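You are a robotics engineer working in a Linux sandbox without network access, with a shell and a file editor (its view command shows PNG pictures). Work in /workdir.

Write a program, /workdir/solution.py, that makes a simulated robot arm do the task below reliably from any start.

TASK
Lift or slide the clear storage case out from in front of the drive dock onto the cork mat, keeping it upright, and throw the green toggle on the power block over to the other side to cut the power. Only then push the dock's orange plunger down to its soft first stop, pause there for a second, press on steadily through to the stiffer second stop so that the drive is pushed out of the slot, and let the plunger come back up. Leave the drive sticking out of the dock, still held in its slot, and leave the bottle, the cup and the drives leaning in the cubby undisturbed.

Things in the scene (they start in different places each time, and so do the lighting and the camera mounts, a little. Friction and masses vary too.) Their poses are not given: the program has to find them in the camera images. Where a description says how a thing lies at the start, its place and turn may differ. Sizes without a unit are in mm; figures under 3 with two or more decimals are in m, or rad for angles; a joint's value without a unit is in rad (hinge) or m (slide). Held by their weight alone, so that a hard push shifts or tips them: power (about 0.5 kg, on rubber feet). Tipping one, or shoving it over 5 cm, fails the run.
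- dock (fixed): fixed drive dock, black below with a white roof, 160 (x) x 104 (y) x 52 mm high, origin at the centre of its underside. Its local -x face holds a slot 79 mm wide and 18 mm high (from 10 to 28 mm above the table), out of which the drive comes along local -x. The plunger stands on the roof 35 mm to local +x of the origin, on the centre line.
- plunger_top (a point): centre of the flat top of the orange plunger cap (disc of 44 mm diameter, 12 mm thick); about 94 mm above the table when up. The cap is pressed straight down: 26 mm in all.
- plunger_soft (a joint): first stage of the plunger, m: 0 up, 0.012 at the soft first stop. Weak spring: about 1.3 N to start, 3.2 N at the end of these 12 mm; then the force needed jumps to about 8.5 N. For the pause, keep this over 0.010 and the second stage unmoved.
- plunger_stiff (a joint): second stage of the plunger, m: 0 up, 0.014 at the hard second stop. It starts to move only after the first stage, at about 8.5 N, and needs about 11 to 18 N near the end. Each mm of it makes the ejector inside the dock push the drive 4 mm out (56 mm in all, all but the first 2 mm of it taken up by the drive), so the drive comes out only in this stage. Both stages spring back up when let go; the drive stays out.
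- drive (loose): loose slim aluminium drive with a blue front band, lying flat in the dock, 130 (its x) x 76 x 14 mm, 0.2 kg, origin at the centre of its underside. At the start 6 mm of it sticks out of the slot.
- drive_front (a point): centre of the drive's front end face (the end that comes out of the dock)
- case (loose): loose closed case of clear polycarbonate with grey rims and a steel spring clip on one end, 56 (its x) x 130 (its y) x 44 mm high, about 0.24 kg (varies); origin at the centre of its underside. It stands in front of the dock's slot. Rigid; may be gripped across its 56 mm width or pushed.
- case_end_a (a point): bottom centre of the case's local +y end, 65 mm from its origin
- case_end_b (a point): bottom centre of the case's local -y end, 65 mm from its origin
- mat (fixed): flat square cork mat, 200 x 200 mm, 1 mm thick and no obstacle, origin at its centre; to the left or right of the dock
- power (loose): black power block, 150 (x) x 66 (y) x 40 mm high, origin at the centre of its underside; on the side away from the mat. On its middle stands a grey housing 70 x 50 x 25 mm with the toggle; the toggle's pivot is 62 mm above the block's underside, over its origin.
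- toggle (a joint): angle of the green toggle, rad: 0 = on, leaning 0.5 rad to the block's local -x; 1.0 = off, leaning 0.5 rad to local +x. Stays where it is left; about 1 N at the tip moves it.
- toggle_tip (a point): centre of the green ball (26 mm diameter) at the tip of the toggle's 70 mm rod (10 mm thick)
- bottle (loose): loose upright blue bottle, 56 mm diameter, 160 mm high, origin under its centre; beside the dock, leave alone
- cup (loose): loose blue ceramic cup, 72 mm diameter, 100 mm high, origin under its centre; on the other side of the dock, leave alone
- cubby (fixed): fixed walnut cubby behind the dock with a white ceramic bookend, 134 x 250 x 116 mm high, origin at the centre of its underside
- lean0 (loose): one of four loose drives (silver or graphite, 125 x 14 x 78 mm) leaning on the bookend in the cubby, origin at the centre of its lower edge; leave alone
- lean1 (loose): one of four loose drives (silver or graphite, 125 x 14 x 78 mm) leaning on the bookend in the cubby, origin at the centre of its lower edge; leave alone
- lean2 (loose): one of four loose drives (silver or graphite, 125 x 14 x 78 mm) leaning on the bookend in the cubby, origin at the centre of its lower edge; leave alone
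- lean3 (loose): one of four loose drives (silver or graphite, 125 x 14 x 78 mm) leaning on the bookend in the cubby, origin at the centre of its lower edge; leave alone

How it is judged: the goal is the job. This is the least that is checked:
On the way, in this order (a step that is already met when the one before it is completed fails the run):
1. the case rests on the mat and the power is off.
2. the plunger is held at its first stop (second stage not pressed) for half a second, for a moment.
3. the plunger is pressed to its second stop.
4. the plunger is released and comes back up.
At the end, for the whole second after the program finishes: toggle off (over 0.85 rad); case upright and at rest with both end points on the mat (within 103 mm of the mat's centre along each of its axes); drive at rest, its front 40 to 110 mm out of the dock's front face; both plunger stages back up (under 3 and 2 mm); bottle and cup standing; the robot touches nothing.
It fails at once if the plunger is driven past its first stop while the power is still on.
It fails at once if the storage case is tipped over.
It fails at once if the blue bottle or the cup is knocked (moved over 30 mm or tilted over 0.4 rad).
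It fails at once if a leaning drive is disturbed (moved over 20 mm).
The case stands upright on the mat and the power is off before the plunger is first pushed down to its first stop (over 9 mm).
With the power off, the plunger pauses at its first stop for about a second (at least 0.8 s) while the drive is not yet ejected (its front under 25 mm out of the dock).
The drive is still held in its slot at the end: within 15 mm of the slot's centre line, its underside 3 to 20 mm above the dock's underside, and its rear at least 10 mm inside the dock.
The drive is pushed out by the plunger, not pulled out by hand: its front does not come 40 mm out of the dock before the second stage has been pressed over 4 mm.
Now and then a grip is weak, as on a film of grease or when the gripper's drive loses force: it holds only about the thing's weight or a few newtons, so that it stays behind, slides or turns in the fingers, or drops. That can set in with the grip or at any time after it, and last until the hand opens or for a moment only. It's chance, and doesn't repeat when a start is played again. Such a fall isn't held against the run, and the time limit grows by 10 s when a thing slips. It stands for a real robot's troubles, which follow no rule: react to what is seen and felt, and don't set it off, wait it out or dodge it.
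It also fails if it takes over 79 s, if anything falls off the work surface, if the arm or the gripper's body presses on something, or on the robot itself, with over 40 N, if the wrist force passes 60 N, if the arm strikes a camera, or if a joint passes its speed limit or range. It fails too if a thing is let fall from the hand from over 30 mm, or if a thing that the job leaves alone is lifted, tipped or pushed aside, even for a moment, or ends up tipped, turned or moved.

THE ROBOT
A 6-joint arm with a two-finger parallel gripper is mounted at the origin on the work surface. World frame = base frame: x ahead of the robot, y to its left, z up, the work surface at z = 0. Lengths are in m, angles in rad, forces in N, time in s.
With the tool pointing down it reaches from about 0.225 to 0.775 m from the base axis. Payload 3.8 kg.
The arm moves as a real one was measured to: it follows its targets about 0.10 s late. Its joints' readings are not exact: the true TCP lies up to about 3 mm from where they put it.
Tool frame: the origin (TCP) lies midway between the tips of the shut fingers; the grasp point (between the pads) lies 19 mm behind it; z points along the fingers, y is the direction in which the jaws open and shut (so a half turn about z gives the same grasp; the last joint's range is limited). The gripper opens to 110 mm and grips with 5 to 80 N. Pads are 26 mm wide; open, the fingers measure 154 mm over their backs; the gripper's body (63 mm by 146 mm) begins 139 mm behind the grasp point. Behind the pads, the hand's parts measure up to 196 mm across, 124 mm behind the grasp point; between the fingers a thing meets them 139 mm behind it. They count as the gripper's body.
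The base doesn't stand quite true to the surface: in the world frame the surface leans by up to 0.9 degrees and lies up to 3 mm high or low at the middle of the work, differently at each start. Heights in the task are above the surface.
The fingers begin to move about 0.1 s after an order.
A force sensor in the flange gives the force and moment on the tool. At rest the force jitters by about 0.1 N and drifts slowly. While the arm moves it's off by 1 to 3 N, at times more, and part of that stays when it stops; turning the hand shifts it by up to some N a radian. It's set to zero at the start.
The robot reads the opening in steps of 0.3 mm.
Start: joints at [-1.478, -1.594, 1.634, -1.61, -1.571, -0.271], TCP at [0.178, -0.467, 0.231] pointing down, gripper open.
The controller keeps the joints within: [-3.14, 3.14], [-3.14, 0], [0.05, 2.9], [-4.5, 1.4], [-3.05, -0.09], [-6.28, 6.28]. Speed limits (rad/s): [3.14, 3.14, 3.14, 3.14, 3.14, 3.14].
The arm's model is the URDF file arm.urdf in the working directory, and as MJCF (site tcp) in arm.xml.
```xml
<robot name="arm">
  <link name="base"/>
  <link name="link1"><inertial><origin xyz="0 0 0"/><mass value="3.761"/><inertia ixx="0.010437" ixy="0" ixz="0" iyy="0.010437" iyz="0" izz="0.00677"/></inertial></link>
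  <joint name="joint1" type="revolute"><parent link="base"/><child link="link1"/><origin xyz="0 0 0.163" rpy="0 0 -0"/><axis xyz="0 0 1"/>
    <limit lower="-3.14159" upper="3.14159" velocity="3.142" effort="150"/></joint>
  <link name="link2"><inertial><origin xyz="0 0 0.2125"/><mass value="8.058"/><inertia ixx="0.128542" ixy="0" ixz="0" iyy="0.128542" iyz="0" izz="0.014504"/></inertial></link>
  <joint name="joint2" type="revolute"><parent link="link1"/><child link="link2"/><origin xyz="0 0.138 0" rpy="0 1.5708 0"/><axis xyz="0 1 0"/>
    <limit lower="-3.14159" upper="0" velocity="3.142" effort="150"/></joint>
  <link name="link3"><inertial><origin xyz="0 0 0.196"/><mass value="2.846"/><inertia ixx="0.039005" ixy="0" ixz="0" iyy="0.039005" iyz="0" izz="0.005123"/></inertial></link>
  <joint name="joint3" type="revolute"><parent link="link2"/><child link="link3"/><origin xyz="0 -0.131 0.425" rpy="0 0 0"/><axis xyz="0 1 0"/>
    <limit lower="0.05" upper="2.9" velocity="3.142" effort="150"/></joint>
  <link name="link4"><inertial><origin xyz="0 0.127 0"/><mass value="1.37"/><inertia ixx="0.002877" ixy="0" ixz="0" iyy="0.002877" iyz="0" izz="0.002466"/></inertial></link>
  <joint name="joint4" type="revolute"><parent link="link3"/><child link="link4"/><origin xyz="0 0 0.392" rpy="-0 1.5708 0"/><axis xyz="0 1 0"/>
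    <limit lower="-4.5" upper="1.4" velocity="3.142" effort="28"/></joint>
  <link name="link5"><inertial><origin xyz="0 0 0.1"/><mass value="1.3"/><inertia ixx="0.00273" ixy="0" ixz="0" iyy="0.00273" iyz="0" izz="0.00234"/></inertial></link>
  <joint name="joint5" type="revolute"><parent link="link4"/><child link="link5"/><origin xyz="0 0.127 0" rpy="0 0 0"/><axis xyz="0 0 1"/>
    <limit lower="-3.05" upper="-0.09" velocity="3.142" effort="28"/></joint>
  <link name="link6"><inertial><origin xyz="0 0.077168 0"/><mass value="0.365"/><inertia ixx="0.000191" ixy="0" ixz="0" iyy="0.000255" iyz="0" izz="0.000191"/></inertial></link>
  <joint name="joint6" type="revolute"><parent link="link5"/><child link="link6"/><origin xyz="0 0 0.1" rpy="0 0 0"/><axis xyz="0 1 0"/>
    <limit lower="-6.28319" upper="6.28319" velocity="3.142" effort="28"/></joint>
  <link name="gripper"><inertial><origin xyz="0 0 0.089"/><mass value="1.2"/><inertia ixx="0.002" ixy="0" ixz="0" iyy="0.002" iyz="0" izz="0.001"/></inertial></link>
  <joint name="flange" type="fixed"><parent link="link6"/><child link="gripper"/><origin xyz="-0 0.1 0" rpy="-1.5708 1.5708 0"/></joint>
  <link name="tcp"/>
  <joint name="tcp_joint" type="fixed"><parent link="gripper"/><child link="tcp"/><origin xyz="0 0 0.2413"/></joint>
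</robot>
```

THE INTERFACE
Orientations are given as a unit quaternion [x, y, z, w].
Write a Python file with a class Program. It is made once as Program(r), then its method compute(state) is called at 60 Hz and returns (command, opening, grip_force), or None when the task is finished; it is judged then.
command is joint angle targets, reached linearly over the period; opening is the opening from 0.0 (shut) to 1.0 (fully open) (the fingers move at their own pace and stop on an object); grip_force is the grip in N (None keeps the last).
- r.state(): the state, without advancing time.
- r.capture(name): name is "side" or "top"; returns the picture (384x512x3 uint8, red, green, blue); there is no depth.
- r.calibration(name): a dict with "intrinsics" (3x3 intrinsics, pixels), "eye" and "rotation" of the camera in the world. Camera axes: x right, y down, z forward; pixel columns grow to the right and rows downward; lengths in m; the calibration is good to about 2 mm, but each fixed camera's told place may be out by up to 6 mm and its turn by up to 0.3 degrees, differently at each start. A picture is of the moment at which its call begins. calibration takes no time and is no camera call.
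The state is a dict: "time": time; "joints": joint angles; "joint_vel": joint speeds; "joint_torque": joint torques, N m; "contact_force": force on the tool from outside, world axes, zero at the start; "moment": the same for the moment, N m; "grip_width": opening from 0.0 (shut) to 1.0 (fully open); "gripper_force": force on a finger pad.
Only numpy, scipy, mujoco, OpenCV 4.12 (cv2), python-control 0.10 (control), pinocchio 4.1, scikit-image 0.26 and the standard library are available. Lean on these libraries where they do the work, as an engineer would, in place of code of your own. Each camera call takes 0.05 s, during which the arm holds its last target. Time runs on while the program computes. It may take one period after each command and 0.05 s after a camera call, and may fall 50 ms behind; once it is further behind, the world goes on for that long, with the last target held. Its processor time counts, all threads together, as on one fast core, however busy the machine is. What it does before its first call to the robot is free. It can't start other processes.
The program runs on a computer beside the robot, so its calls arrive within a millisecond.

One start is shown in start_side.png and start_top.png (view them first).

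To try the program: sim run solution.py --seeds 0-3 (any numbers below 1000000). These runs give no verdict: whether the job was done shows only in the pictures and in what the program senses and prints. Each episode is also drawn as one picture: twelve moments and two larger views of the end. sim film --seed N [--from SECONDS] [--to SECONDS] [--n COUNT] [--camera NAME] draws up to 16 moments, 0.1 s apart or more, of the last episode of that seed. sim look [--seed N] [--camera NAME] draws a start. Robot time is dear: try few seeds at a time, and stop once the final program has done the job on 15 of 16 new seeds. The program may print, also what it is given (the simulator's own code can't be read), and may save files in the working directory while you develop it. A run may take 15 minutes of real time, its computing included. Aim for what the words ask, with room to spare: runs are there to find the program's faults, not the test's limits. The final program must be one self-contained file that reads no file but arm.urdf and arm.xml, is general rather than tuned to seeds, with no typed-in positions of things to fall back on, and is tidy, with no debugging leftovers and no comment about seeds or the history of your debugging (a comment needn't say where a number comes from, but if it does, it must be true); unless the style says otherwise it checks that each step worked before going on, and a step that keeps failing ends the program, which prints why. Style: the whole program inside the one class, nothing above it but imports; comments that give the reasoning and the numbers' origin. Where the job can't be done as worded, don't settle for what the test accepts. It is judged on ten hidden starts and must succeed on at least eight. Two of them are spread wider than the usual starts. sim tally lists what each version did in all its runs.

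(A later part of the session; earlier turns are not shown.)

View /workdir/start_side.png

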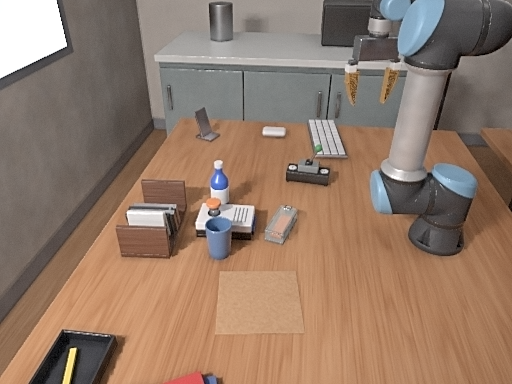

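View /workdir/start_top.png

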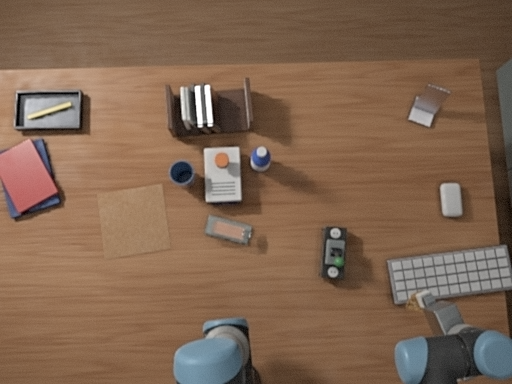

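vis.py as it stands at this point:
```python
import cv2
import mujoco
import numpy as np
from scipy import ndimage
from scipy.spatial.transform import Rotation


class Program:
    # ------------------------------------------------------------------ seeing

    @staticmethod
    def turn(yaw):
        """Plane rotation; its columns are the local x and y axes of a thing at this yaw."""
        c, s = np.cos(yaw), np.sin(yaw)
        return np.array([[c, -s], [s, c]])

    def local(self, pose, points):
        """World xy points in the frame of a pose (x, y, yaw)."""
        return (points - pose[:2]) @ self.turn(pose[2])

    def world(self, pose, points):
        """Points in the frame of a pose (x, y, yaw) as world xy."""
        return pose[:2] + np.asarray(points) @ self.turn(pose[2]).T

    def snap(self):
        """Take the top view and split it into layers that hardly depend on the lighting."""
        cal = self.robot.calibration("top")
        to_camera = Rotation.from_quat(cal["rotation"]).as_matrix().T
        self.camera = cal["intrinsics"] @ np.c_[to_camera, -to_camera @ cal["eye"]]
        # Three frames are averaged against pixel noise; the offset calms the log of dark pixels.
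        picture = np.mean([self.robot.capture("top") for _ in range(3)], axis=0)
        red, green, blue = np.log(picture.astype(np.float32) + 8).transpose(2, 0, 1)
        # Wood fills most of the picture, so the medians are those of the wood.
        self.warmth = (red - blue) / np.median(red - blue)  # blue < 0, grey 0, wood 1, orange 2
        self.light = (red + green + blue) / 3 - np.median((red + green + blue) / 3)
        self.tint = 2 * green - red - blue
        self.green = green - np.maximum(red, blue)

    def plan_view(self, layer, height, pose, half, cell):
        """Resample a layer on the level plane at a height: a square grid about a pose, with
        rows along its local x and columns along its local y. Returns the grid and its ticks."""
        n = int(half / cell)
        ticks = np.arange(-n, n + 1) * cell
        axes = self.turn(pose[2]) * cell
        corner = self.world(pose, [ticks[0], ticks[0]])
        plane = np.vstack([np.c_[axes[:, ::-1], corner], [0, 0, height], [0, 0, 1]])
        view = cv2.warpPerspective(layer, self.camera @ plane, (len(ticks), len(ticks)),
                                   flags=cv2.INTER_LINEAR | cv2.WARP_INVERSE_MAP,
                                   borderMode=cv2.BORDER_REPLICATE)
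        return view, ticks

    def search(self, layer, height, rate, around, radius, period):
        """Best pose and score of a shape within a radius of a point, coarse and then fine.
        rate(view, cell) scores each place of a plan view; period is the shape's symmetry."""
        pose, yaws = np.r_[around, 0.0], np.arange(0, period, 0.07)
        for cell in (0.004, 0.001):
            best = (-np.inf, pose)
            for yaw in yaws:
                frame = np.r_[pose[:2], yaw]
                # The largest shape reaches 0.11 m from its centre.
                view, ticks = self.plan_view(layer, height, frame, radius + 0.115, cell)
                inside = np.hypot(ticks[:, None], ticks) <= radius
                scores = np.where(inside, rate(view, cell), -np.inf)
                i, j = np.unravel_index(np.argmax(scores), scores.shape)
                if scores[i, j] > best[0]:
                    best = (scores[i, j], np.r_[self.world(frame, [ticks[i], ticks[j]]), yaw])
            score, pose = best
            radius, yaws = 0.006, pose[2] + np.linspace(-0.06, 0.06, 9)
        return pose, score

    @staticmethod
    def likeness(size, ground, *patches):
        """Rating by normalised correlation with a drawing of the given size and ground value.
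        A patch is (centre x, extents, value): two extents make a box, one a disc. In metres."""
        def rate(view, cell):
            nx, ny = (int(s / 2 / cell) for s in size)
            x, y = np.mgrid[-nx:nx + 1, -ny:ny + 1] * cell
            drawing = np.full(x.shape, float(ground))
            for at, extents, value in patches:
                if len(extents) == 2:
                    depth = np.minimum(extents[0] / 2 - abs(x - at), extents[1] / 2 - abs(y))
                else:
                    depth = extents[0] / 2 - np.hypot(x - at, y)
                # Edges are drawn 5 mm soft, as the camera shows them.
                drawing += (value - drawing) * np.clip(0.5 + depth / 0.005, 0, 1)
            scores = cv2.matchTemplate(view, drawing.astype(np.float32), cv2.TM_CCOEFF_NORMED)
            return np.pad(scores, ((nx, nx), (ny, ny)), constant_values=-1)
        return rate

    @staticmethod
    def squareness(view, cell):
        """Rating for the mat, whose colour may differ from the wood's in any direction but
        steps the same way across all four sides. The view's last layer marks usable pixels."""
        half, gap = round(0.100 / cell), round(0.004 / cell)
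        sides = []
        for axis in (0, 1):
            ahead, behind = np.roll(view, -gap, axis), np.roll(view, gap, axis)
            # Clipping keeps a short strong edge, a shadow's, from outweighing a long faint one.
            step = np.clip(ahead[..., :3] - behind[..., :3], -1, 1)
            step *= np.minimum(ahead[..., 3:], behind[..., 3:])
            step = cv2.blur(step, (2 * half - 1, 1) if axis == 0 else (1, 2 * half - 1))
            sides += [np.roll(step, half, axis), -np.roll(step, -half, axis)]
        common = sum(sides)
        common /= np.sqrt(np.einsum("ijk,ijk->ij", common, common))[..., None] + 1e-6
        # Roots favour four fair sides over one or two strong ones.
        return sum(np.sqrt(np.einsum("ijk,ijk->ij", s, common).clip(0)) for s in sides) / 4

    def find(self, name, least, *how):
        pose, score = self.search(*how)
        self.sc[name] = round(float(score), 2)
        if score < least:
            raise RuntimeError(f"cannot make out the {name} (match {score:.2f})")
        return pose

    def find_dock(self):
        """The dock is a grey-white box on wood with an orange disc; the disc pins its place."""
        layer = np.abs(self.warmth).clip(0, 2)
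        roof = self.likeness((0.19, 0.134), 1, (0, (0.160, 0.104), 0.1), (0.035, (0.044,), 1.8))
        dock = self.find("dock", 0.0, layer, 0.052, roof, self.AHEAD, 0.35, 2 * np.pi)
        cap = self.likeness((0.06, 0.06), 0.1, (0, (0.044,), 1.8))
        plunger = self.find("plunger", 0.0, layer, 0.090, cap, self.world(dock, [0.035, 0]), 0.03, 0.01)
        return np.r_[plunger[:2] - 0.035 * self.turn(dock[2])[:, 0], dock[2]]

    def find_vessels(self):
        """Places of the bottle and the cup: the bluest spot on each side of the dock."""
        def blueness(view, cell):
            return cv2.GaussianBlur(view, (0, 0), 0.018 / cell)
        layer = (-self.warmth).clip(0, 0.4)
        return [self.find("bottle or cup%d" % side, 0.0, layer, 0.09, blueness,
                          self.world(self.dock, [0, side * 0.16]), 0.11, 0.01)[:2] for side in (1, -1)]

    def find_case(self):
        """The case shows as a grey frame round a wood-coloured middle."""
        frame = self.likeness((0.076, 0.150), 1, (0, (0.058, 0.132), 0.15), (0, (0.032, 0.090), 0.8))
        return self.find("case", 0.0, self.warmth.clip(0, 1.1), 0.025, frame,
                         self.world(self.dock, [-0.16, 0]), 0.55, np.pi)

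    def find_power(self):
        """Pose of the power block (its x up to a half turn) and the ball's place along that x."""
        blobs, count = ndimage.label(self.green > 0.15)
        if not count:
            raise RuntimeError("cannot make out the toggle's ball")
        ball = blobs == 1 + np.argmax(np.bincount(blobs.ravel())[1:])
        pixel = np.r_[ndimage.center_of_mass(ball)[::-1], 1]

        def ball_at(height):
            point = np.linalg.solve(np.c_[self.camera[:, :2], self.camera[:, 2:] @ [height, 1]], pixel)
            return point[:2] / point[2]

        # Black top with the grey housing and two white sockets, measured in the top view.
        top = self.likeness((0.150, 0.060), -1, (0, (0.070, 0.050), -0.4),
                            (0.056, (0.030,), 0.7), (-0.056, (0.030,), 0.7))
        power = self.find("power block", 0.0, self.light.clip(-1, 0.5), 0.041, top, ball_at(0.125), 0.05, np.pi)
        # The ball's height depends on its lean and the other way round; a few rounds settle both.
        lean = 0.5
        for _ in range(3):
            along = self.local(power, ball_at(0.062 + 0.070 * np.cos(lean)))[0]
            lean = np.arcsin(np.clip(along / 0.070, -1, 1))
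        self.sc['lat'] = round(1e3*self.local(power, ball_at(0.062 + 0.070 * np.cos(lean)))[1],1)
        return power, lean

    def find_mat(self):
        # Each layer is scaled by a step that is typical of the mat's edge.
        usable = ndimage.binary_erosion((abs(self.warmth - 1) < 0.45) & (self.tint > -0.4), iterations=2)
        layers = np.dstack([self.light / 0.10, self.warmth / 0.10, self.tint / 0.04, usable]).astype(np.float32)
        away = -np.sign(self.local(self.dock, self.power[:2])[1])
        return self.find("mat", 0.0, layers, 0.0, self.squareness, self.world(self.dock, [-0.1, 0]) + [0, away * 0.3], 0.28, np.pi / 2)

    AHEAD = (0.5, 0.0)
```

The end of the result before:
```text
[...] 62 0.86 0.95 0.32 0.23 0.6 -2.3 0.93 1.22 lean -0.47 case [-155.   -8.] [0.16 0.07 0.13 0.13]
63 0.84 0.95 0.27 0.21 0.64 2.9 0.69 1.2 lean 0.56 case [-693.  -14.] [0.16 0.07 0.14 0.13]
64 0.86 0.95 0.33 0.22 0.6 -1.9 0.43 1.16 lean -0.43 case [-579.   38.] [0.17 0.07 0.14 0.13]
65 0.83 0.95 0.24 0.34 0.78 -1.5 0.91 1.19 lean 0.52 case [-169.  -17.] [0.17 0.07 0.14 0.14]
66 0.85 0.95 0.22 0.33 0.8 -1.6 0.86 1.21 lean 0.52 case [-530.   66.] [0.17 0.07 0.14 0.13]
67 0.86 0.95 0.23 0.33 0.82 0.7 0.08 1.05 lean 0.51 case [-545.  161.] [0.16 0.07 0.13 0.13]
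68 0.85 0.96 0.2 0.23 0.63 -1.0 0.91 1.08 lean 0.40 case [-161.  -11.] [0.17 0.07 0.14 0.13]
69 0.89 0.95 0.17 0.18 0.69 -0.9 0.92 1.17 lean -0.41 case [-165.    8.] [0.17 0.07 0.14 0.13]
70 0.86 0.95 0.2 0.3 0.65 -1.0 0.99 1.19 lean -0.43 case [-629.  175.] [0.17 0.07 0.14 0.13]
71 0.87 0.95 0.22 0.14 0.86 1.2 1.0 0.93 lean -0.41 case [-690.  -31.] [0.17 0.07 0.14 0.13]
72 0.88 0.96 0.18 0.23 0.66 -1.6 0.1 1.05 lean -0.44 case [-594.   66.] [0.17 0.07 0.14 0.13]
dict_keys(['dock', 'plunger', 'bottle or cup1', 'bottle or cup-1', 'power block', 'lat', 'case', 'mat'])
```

```bash
cd /workdir; python3 - <<'E'
s=open('vis.py').read()
s=s.replace("""            scores = cv2.matchTemplate(view, drawing""","""            # A faint chequer keeps featureless places from dividing zero by zero.
            view = view.copy()
            view[::2, ::2] += 0.05
            scores = cv2.matchTemplate(view, drawing""")
s=s.replace("""(0.150, 0.060), -1, (0, (0.070, 0.050), -0.4),
                            (0.056, (0.030,), 0.7), (-0.056, (0.030,), 0.7))""","""(0.150, 0.044), -0.3,
                            (0.056, (0.030,), 0.4), (-0.056, (0.030,), 0.4))""")
s=s.replace("self.light.clip(-1, 0.5), 0.041","np.where((self.warmth < 0.6) & (self.green < 0.1), self.light.clip(-0.3, 0.4), -0.3), 0.041")
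open('vis.py','w').write(s)
E
python3 tv.py vis | cut -d'[' -f1,2
```

View /tmp/v0.png

View /tmp/v2.png

```text
1 0.87 0.95 0.21 0.32 0.67 1.1 0.91 1.23 lean -0.35 case [-160.  -19.] 
2 0.84 0.95 0.32 0.23 0.71 3.4 0.91 1.17 lean 0.51 case [-165.   10.] 
3 0.89 0.95 0.21 0.33 0.75 -0.6 0.91 1.09 lean 0.44 case [-157.  -18.] 
4 0.85 0.95 0.22 0.33 0.75 -2.3 0.91 1.08 lean -0.42 case [-157.    8.] 
5 0.88 0.95 0.33 0.22 0.76 -0.7 0.92 1.15 lean -0.40 case [-166.   27.] 
6 0.85 0.95 0.21 0.2 0.62 0.8 0.92 1.11 lean 0.47 case [-161.  -14.] 
7 0.84 0.95 0.24 0.34 0.79 1.1 0.91 1.12 lean -0.41 case [-158.    9.] 
8 0.87 0.95 0.2 0.34 0.73 1.9 0.91 1.24 lean -0.46 case [-167.   -2.] 
9 0.88 0.95 0.32 0.22 0.69 0.8 0.91 1.19 lean -0.40 case [-168.   -5.] 
10 0.85 0.95 0.2 0.31 0.82 -0.4 0.91 1.27 lean 0.47 case [-164.   20.] 
11 0.86 0.96 0.22 0.33 0.68 -2.1 0.91 1.11 lean -0.36 case [-155.    5.] 
12 0.86 0.95 0.32 0.21 0.82 0.3 0.91 1.19 lean 0.43 case [-156.   19.] 
13 0.9 0.95 0.29 0.21 0.66 0.7 0.91 1.23 lean -0.37 case [-154.   22.] 
14 0.88 0.96 0.22 0.33 0.79 0.8 0.92 1.2 lean 0.37 case [-161.    3.] 
15 0.88 0.95 0.21 0.26 0.83 -0.1 0.9 0.91 lean 0.36 case [-160.   26.] 
16 0.87 0.94 0.31 0.2 0.81 3.5 0.9 1.0 lean -0.37 case [-166.   13.] 
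17 0.86 0.95 0.21 0.34 0.83 -0.0 0.91 1.12 lean 0.44 case [-159.  -22.] 
18 0.9 0.95 0.24 0.33 0.71 0.8 0.92 0.82 lean -0.49 case [-158.  -12.] 
19 0.87 0.95 0.18 0.3 0.68 1.7 0.89 1.18 lean 0.41 case [-162.   22.] 
20 0.88 0.95 0.33 0.24 0.82 -0.7 0.91 1.15 lean -0.49 case [-157.   -3.] 
21 0.87 0.96 0.26 0.17 0.88 0.1 0.91 1.01 lean 0.47 case [-157.   15.] 
22 0.85 0.95 0.23 0.34 0.75 0.2 0.91 1.27 lean -0.38 case [-171.   -2.] 
23 0.87 0.95 0.32 0.23 0.77 0.8 0.93 1.19 lean -0.47 case [-157.    6.] 
24 0.86 0.95 0.31 0.21 0.68 1.8 0.92 1.18 lean 0.47 case [-159.   13.] 
25 0.9 0.95 0.17 0.28 0.79 -1.4 0.92 1.02 lean 0.49 case [-163.   -8.] 
26 0.92 0.95 0.18 0.29 0.75 -1.6 0.91 1.16 lean -0.41 case [-157.  -13.] 
27 0.87 0.95 0.32 0.24 0.7 1.2 0.92 1.29 lean -0.49 case [-163.   15.] 
28 0.85 0.95 0.32 0.21 0.64 -0.9 0.91 1.22 lean -0.39 case [-160.   14.] 
29 0.84 0.95 0.21 0.34 0.82 -2.2 0.9 1.12 lean 0.50 case [-169.   -9.] 
30 0.85 0.94 0.25 0.19 0.8 -0.2 0.91 1.2 lean 0.40 case [-162.    6.] 
31 0.89 0.95 0.23 0.34 0.7 -4.3 0.92 1.23 lean -0.43 case [-153.   -7.] 
32 0.86 0.95 0.21 0.34 0.82 -1.2 0.92 1.27 lean 0.38 case [-158.    0.] 
33 0.84 0.95 0.21 0.34 0.85 -0.1 0.92 1.09 lean 0.55 case [-169.   -2.] 
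34 0.86 0.95 0.19 0.2 0.85 0.7 0.88 1.09 lean -0.43 case [-159.   23.] 
35 0.87 0.96 0.18 0.27 0.79 -0.8 0.91 1.15 lean 0.49 case [-160.   15.] 
36 0.86 0.96 0.29 0.22 0.79 1.6 0.9 1.24 lean 0.44 case [-166.  -12.] 
37 0.83 0.95 0.33 0.23 0.7 0.7 0.92 1.21 lean 0.41 case [-167.  -15.] 
38 0.87 0.95 0.19 0.31 0.76 -2.0 0.89 1.18 lean -0.46 case [-162.   -2.] 
39 0.88 0.96 0.21 0.32 0.7 2.8 0.9 1.23 lean 0.40 case [-153.   12.] 
40 0.86 0.95 0.31 0.2 0.74 1.6 0.93 1.18 lean -0.49 case [-160.   15.] 
41 0.82 0.95 0.31 0.21 0.64 1.4 0.91 1.3 lean 0.46 case [-166.    6.] 
42 0.88 0.95 0.2 0.29 0.79 0.5 0.9 1.15 lean 0.46 case [-166.   -2.] 
43 0.86 0.95 0.21 0.33 0.78 0.9 0.92 1.05 lean -0.52 case [-165.   -0.] 
44 0.89 0.95 0.33 0.22 0.67 -0.9 0.92 1.17 lean -0.47 case [-158.    2.] 
45 0.84 0.95 0.22 0.33 0.73 -0.6 0.92 1.28 lean 0.39 case [-165.   10.] 
46 0.87 0.95 0.32 0.26 0.83 -0.5 0.91 1.24 lean 0.47 case [-159.    6.] 
47 0.85 0.95 0.32 0.22 0.77 -1.7 0.92 1.16 lean 0.54 case [-164.   -9.] 
48 0.85 0.95 0.2 0.33 0.83 -0.5 0.9 1.2 lean 0.46 case [-159.  -10.] 
49 0.89 0.95 0.14 0.2 0.81 2.4 0.91 1.07 lean -0.48 case [-161.  -16.] 
50 0.86 0.96 0.21 0.34 0.7 -1.8 0.9 1.19 lean -0.47 case [-164.   -7.] 
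51 0.87 0.95 0.33 0.24 0.66 1.2 0.92 1.26 lean 0.49 case [-162.    1.] 
52 0.84 0.95 0.21 0.33 0.7 3.3 0.9 1.19 lean 0.48 case [-165.   25.] 
53 0.89 0.96 0.32 0.22 0.77 -1.0 0.91 1.25 lean -0.46 case [-156.   12.] 
54 0.86 0.95 0.18 0.22 0.73 1.3 0.9 1.22 lean 0.47 case [-154.   18.] 
55 0.9 0.95 0.32 0.21 0.67 -2.2 0.92 1.29 lean -0.49 case [-164.    3.] 
56 0.89 0.95 0.2 0.33 0.81 3.0 0.91 1.06 lean -0.46 case [-157.  -15.] 
57 0.85 0.95 0.32 0.22 0.64 -1.5 0.9 1.21 lean -0.37 case [-164.  -10.] 
58 0.89 0.94 0.19 0.26 0.84 -2.1 0.91 1.0 lean 0.43 case [-158.   24.] 
59 0.85 0.95 0.02 0.22 0.69 -1.9 0.9 1.24 lean -0.46 case [-169.   22.] 
60 0.9 0.95 0.3 0.23 0.73 1.6 0.91 0.89 lean -0.52 case [-161.  -12.] 
61 0.85 0.95 0.21 0.33 0.74 1.5 0.91 1.28 lean 0.41 case [-165.   11.] 
62 0.86 0.94 0.32 0.23 0.69 -2.5 0.93 1.22 lean -0.46 case [-155.   -8.] 
63 0.84 0.95 0.27 0.21 0.6 1.9 0.92 1.2 lean 0.56 case [-166.   24.] 
64 0.86 0.95 0.33 0.22 0.62 -26.7 0.91 1.16 lean 0.63 case [-168.  -17.] 
65 0.83 0.95 0.24 0.34 0.83 -1.2 0.91 1.19 lean 0.52 case [-169.  -17.] 
66 0.85 0.95 0.22 0.33 0.76 -1.6 0.92 1.21 lean 0.50 case [-162.   17.] 
67 0.86 0.95 0.23 0.33 0.74 0.8 0.93 1.05 lean 0.51 case [-168.   17.] 
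68 0.84 0.96 0.2 0.23 0.76 -1.0 0.9 1.08 lean 0.40 case [-161.  -11.] 
69 0.89 0.95 0.17 0.18 0.64 -0.9 0.91 1.17 lean -0.41 case [-165.    8.] 
70 0.86 0.95 0.2 0.3 0.67 -0.3 0.91 1.19 lean -0.43 case [-156.  -11.] 
71 0.87 0.95 0.22 0.14 0.82 1.2 0.91 0.93 lean -0.41 case [-160.  -15.] 
72 0.88 0.96 0.18 0.23 0.6 -25.4 0.9 1.05 lean 0.68 case [-166.   17.] 
dict_keys(['dock', 'plunger', 'bottle or cup1', 'bottle or cup-1', 'power block', 'lat', 'case', 'mat'])
```

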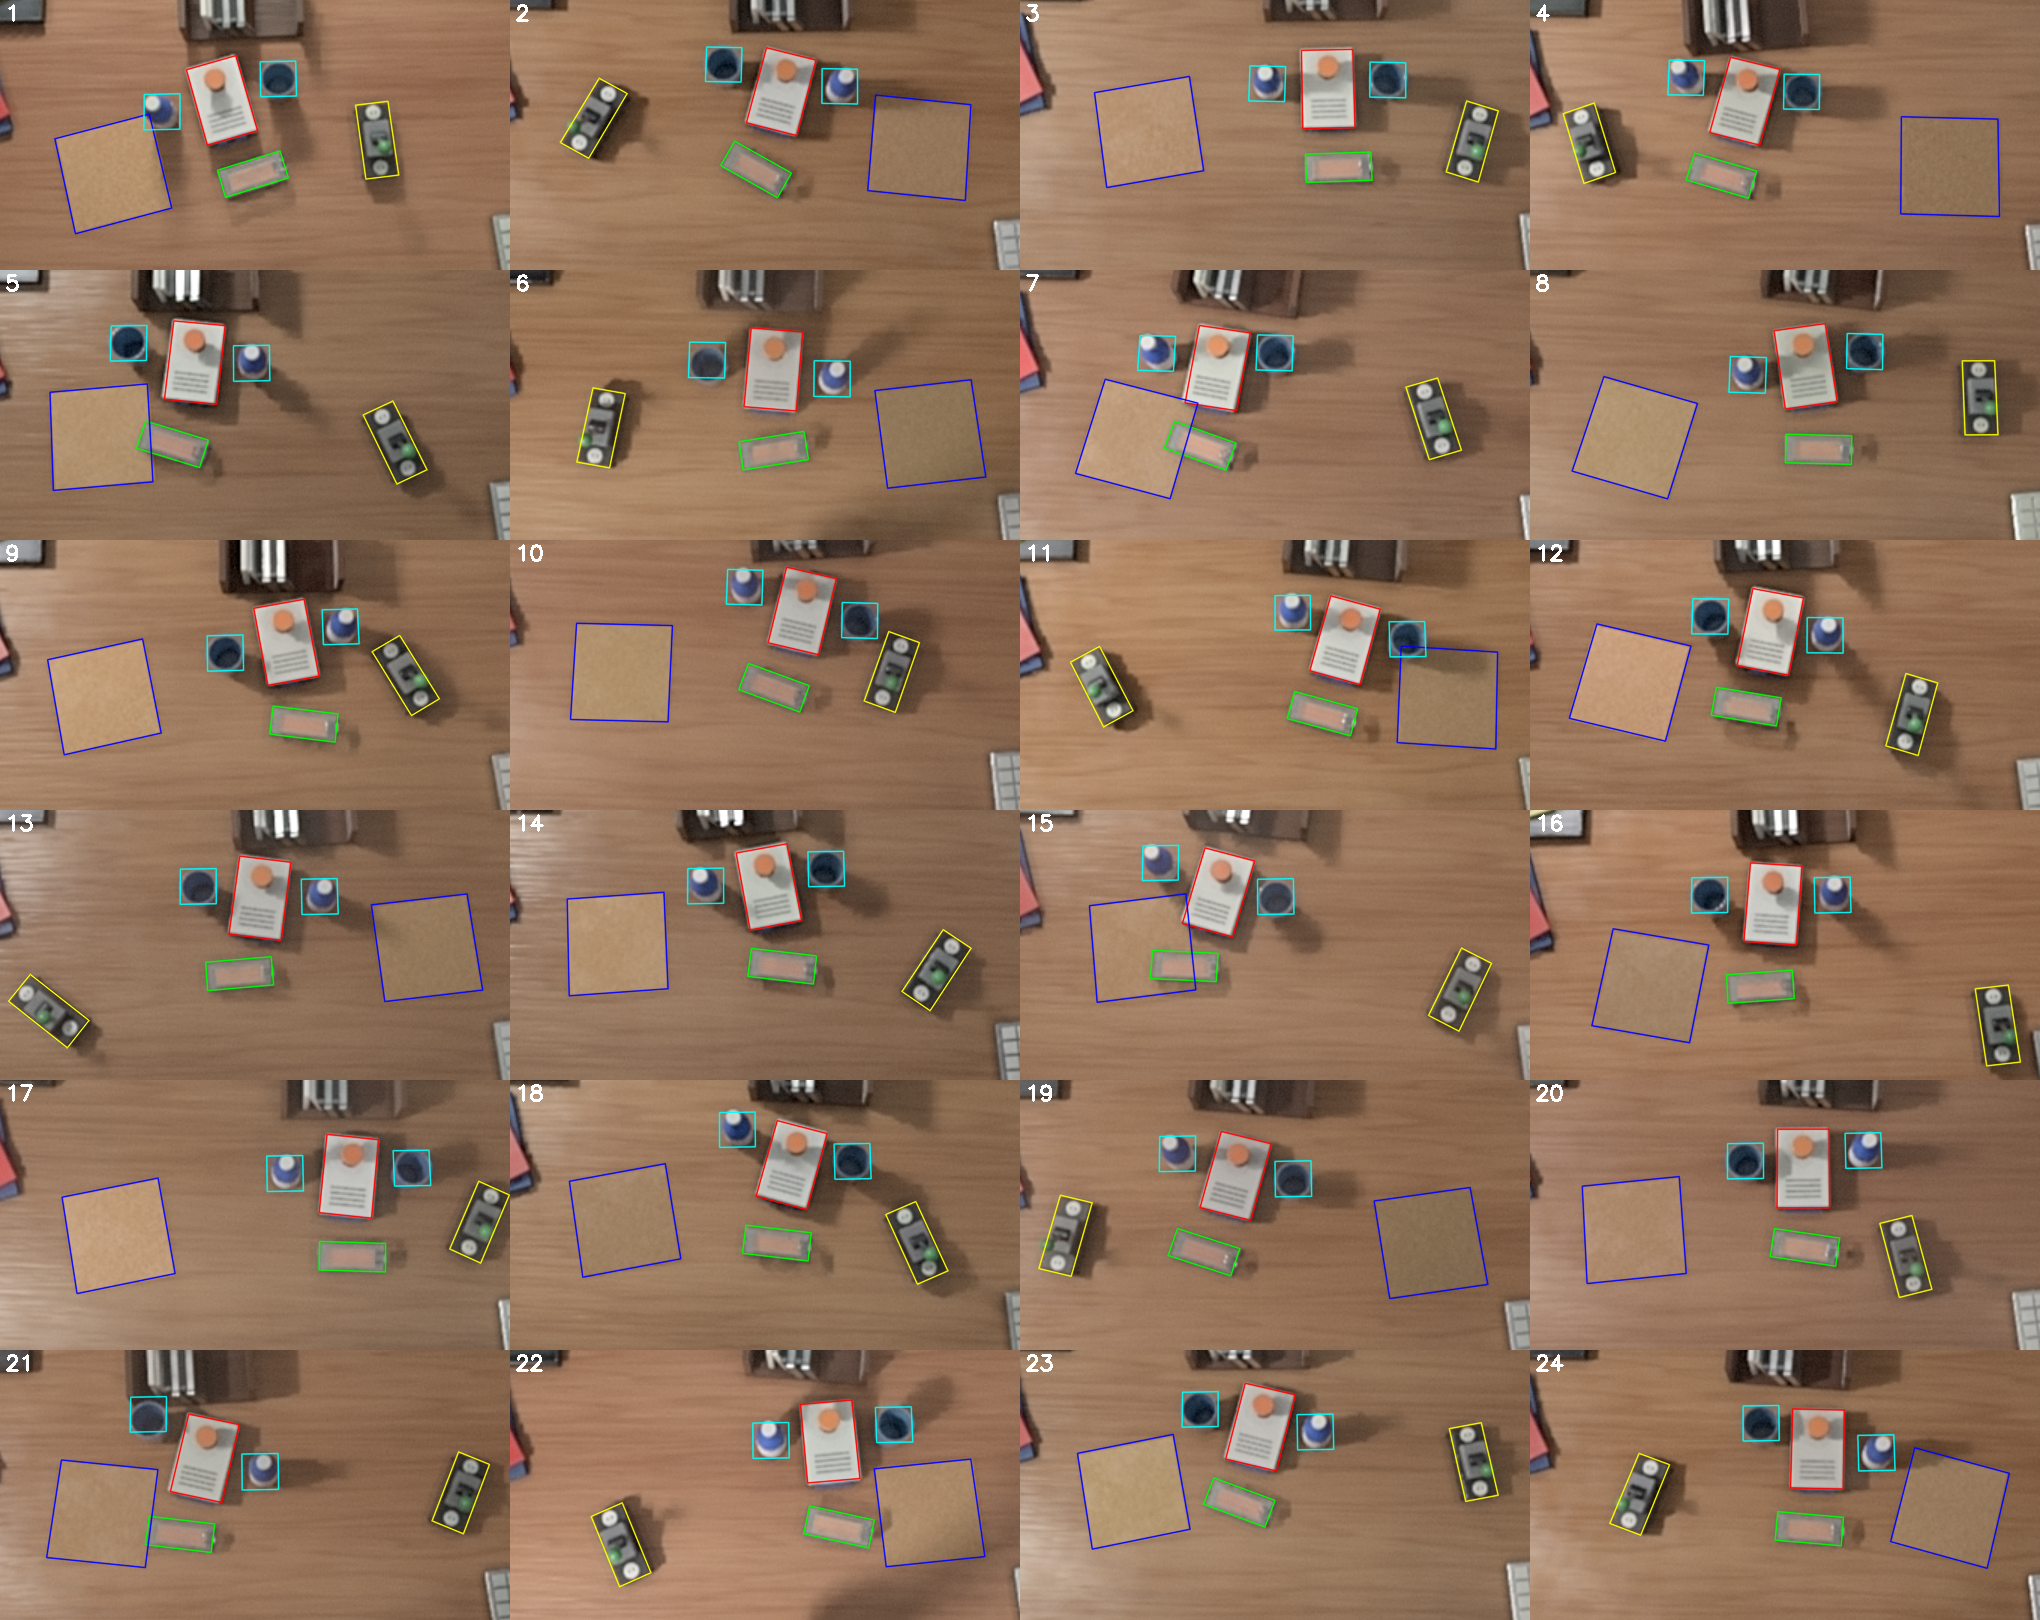

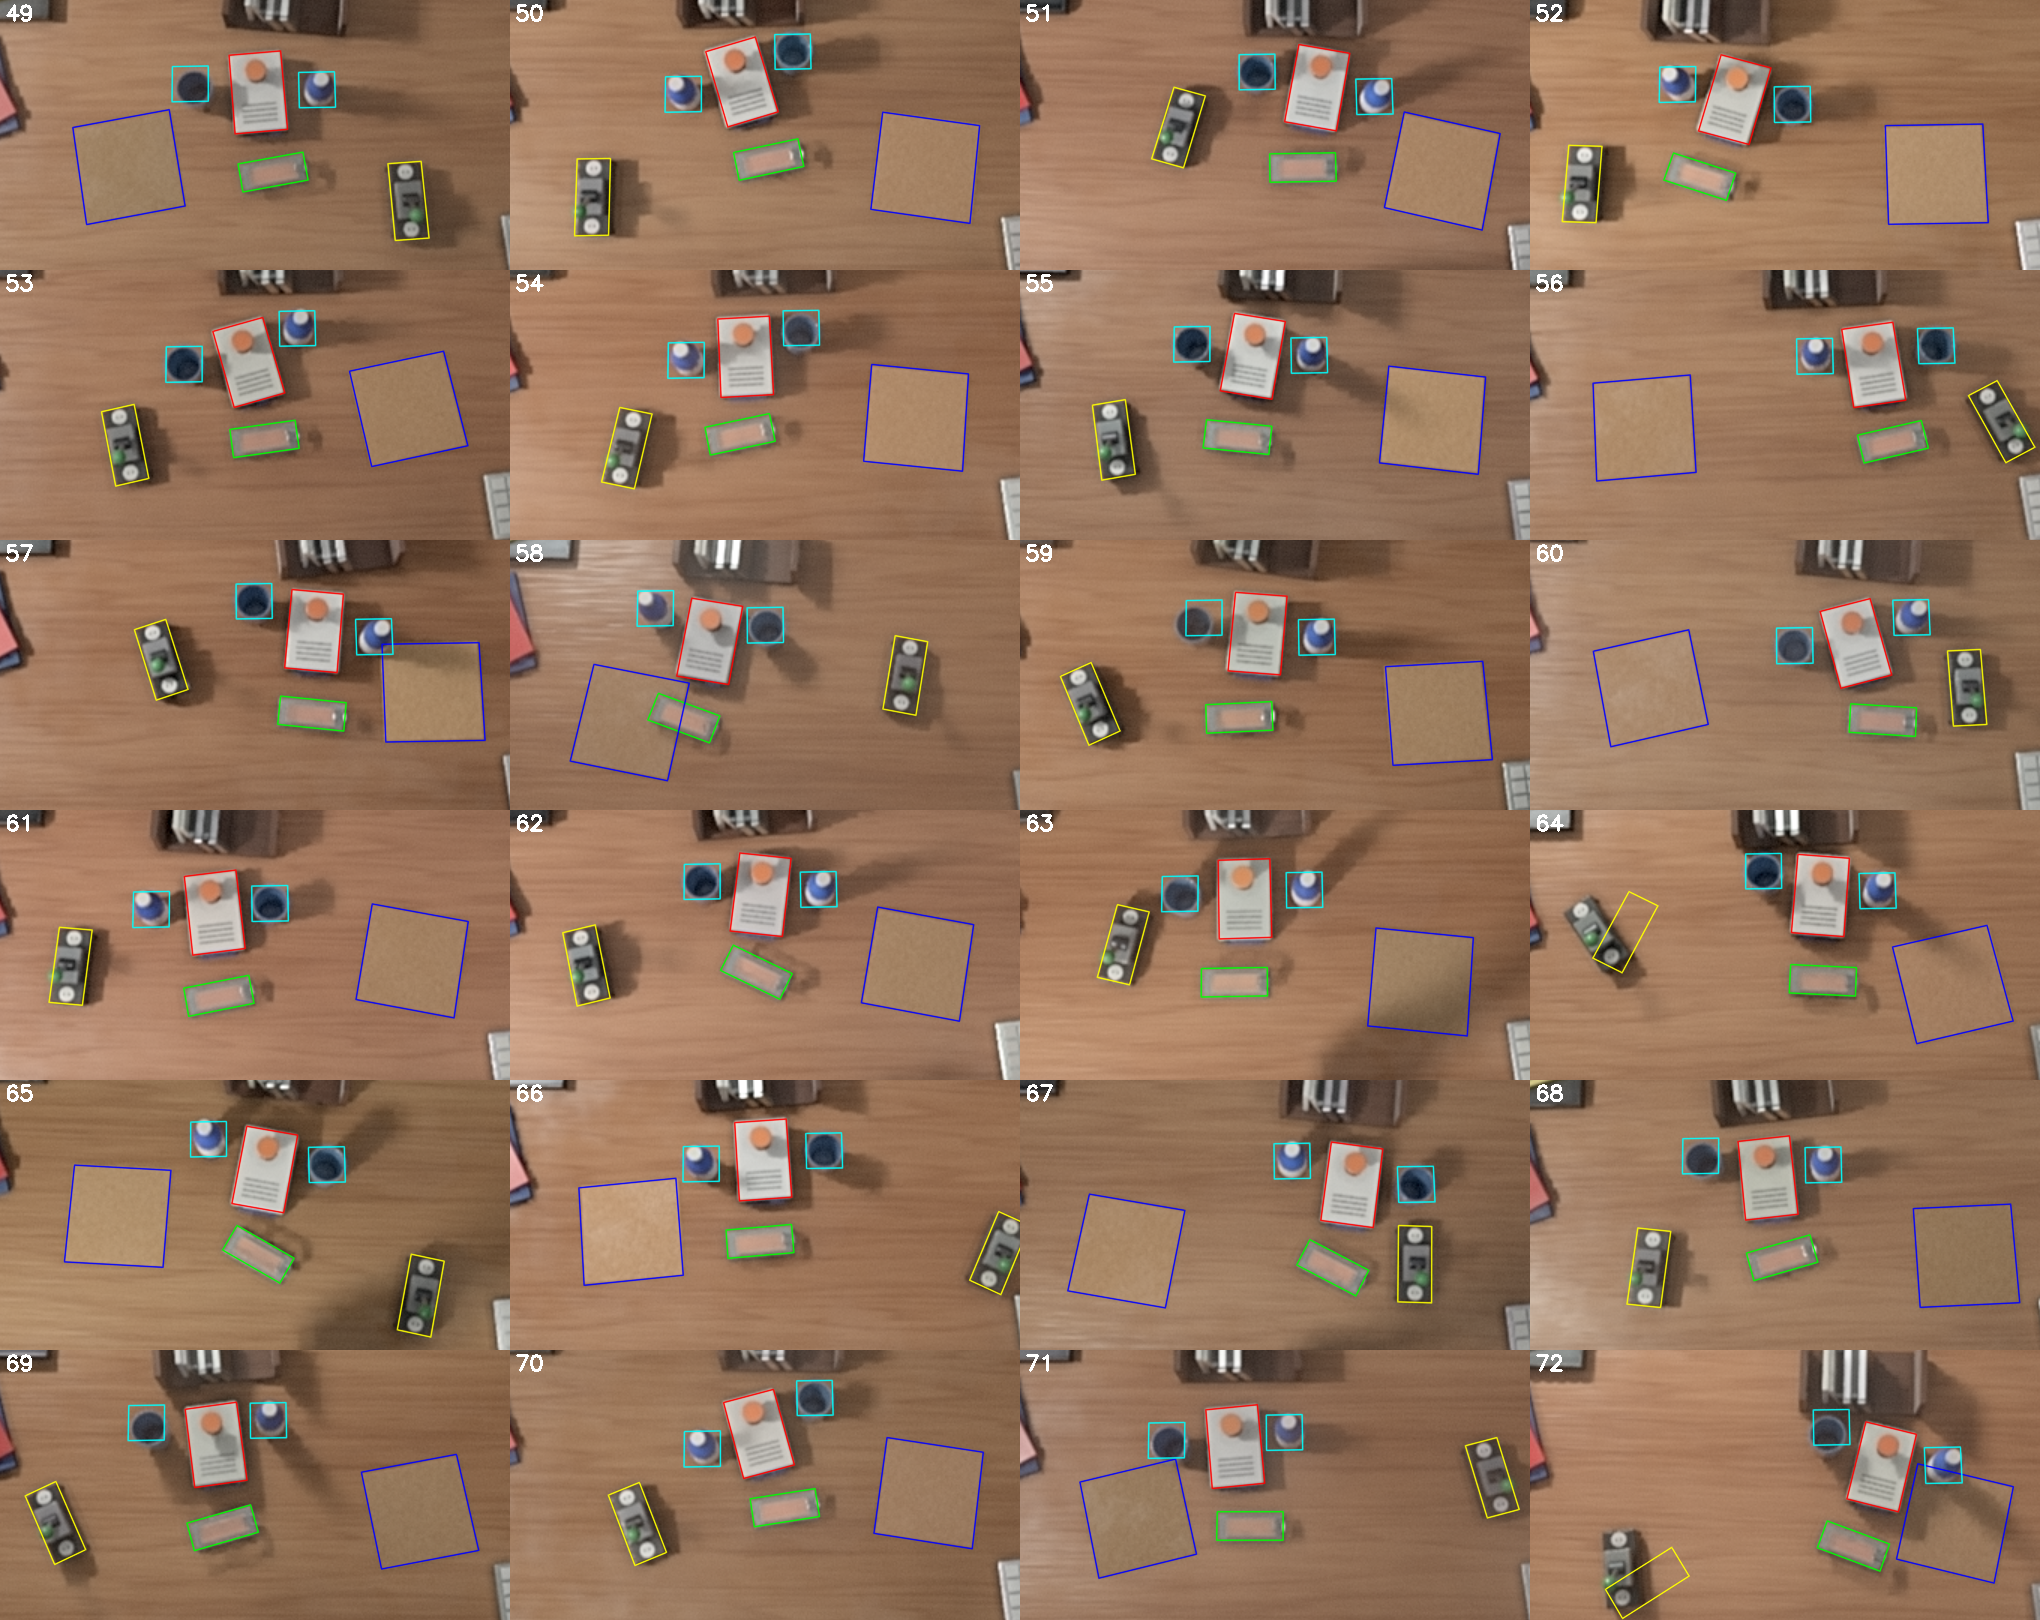

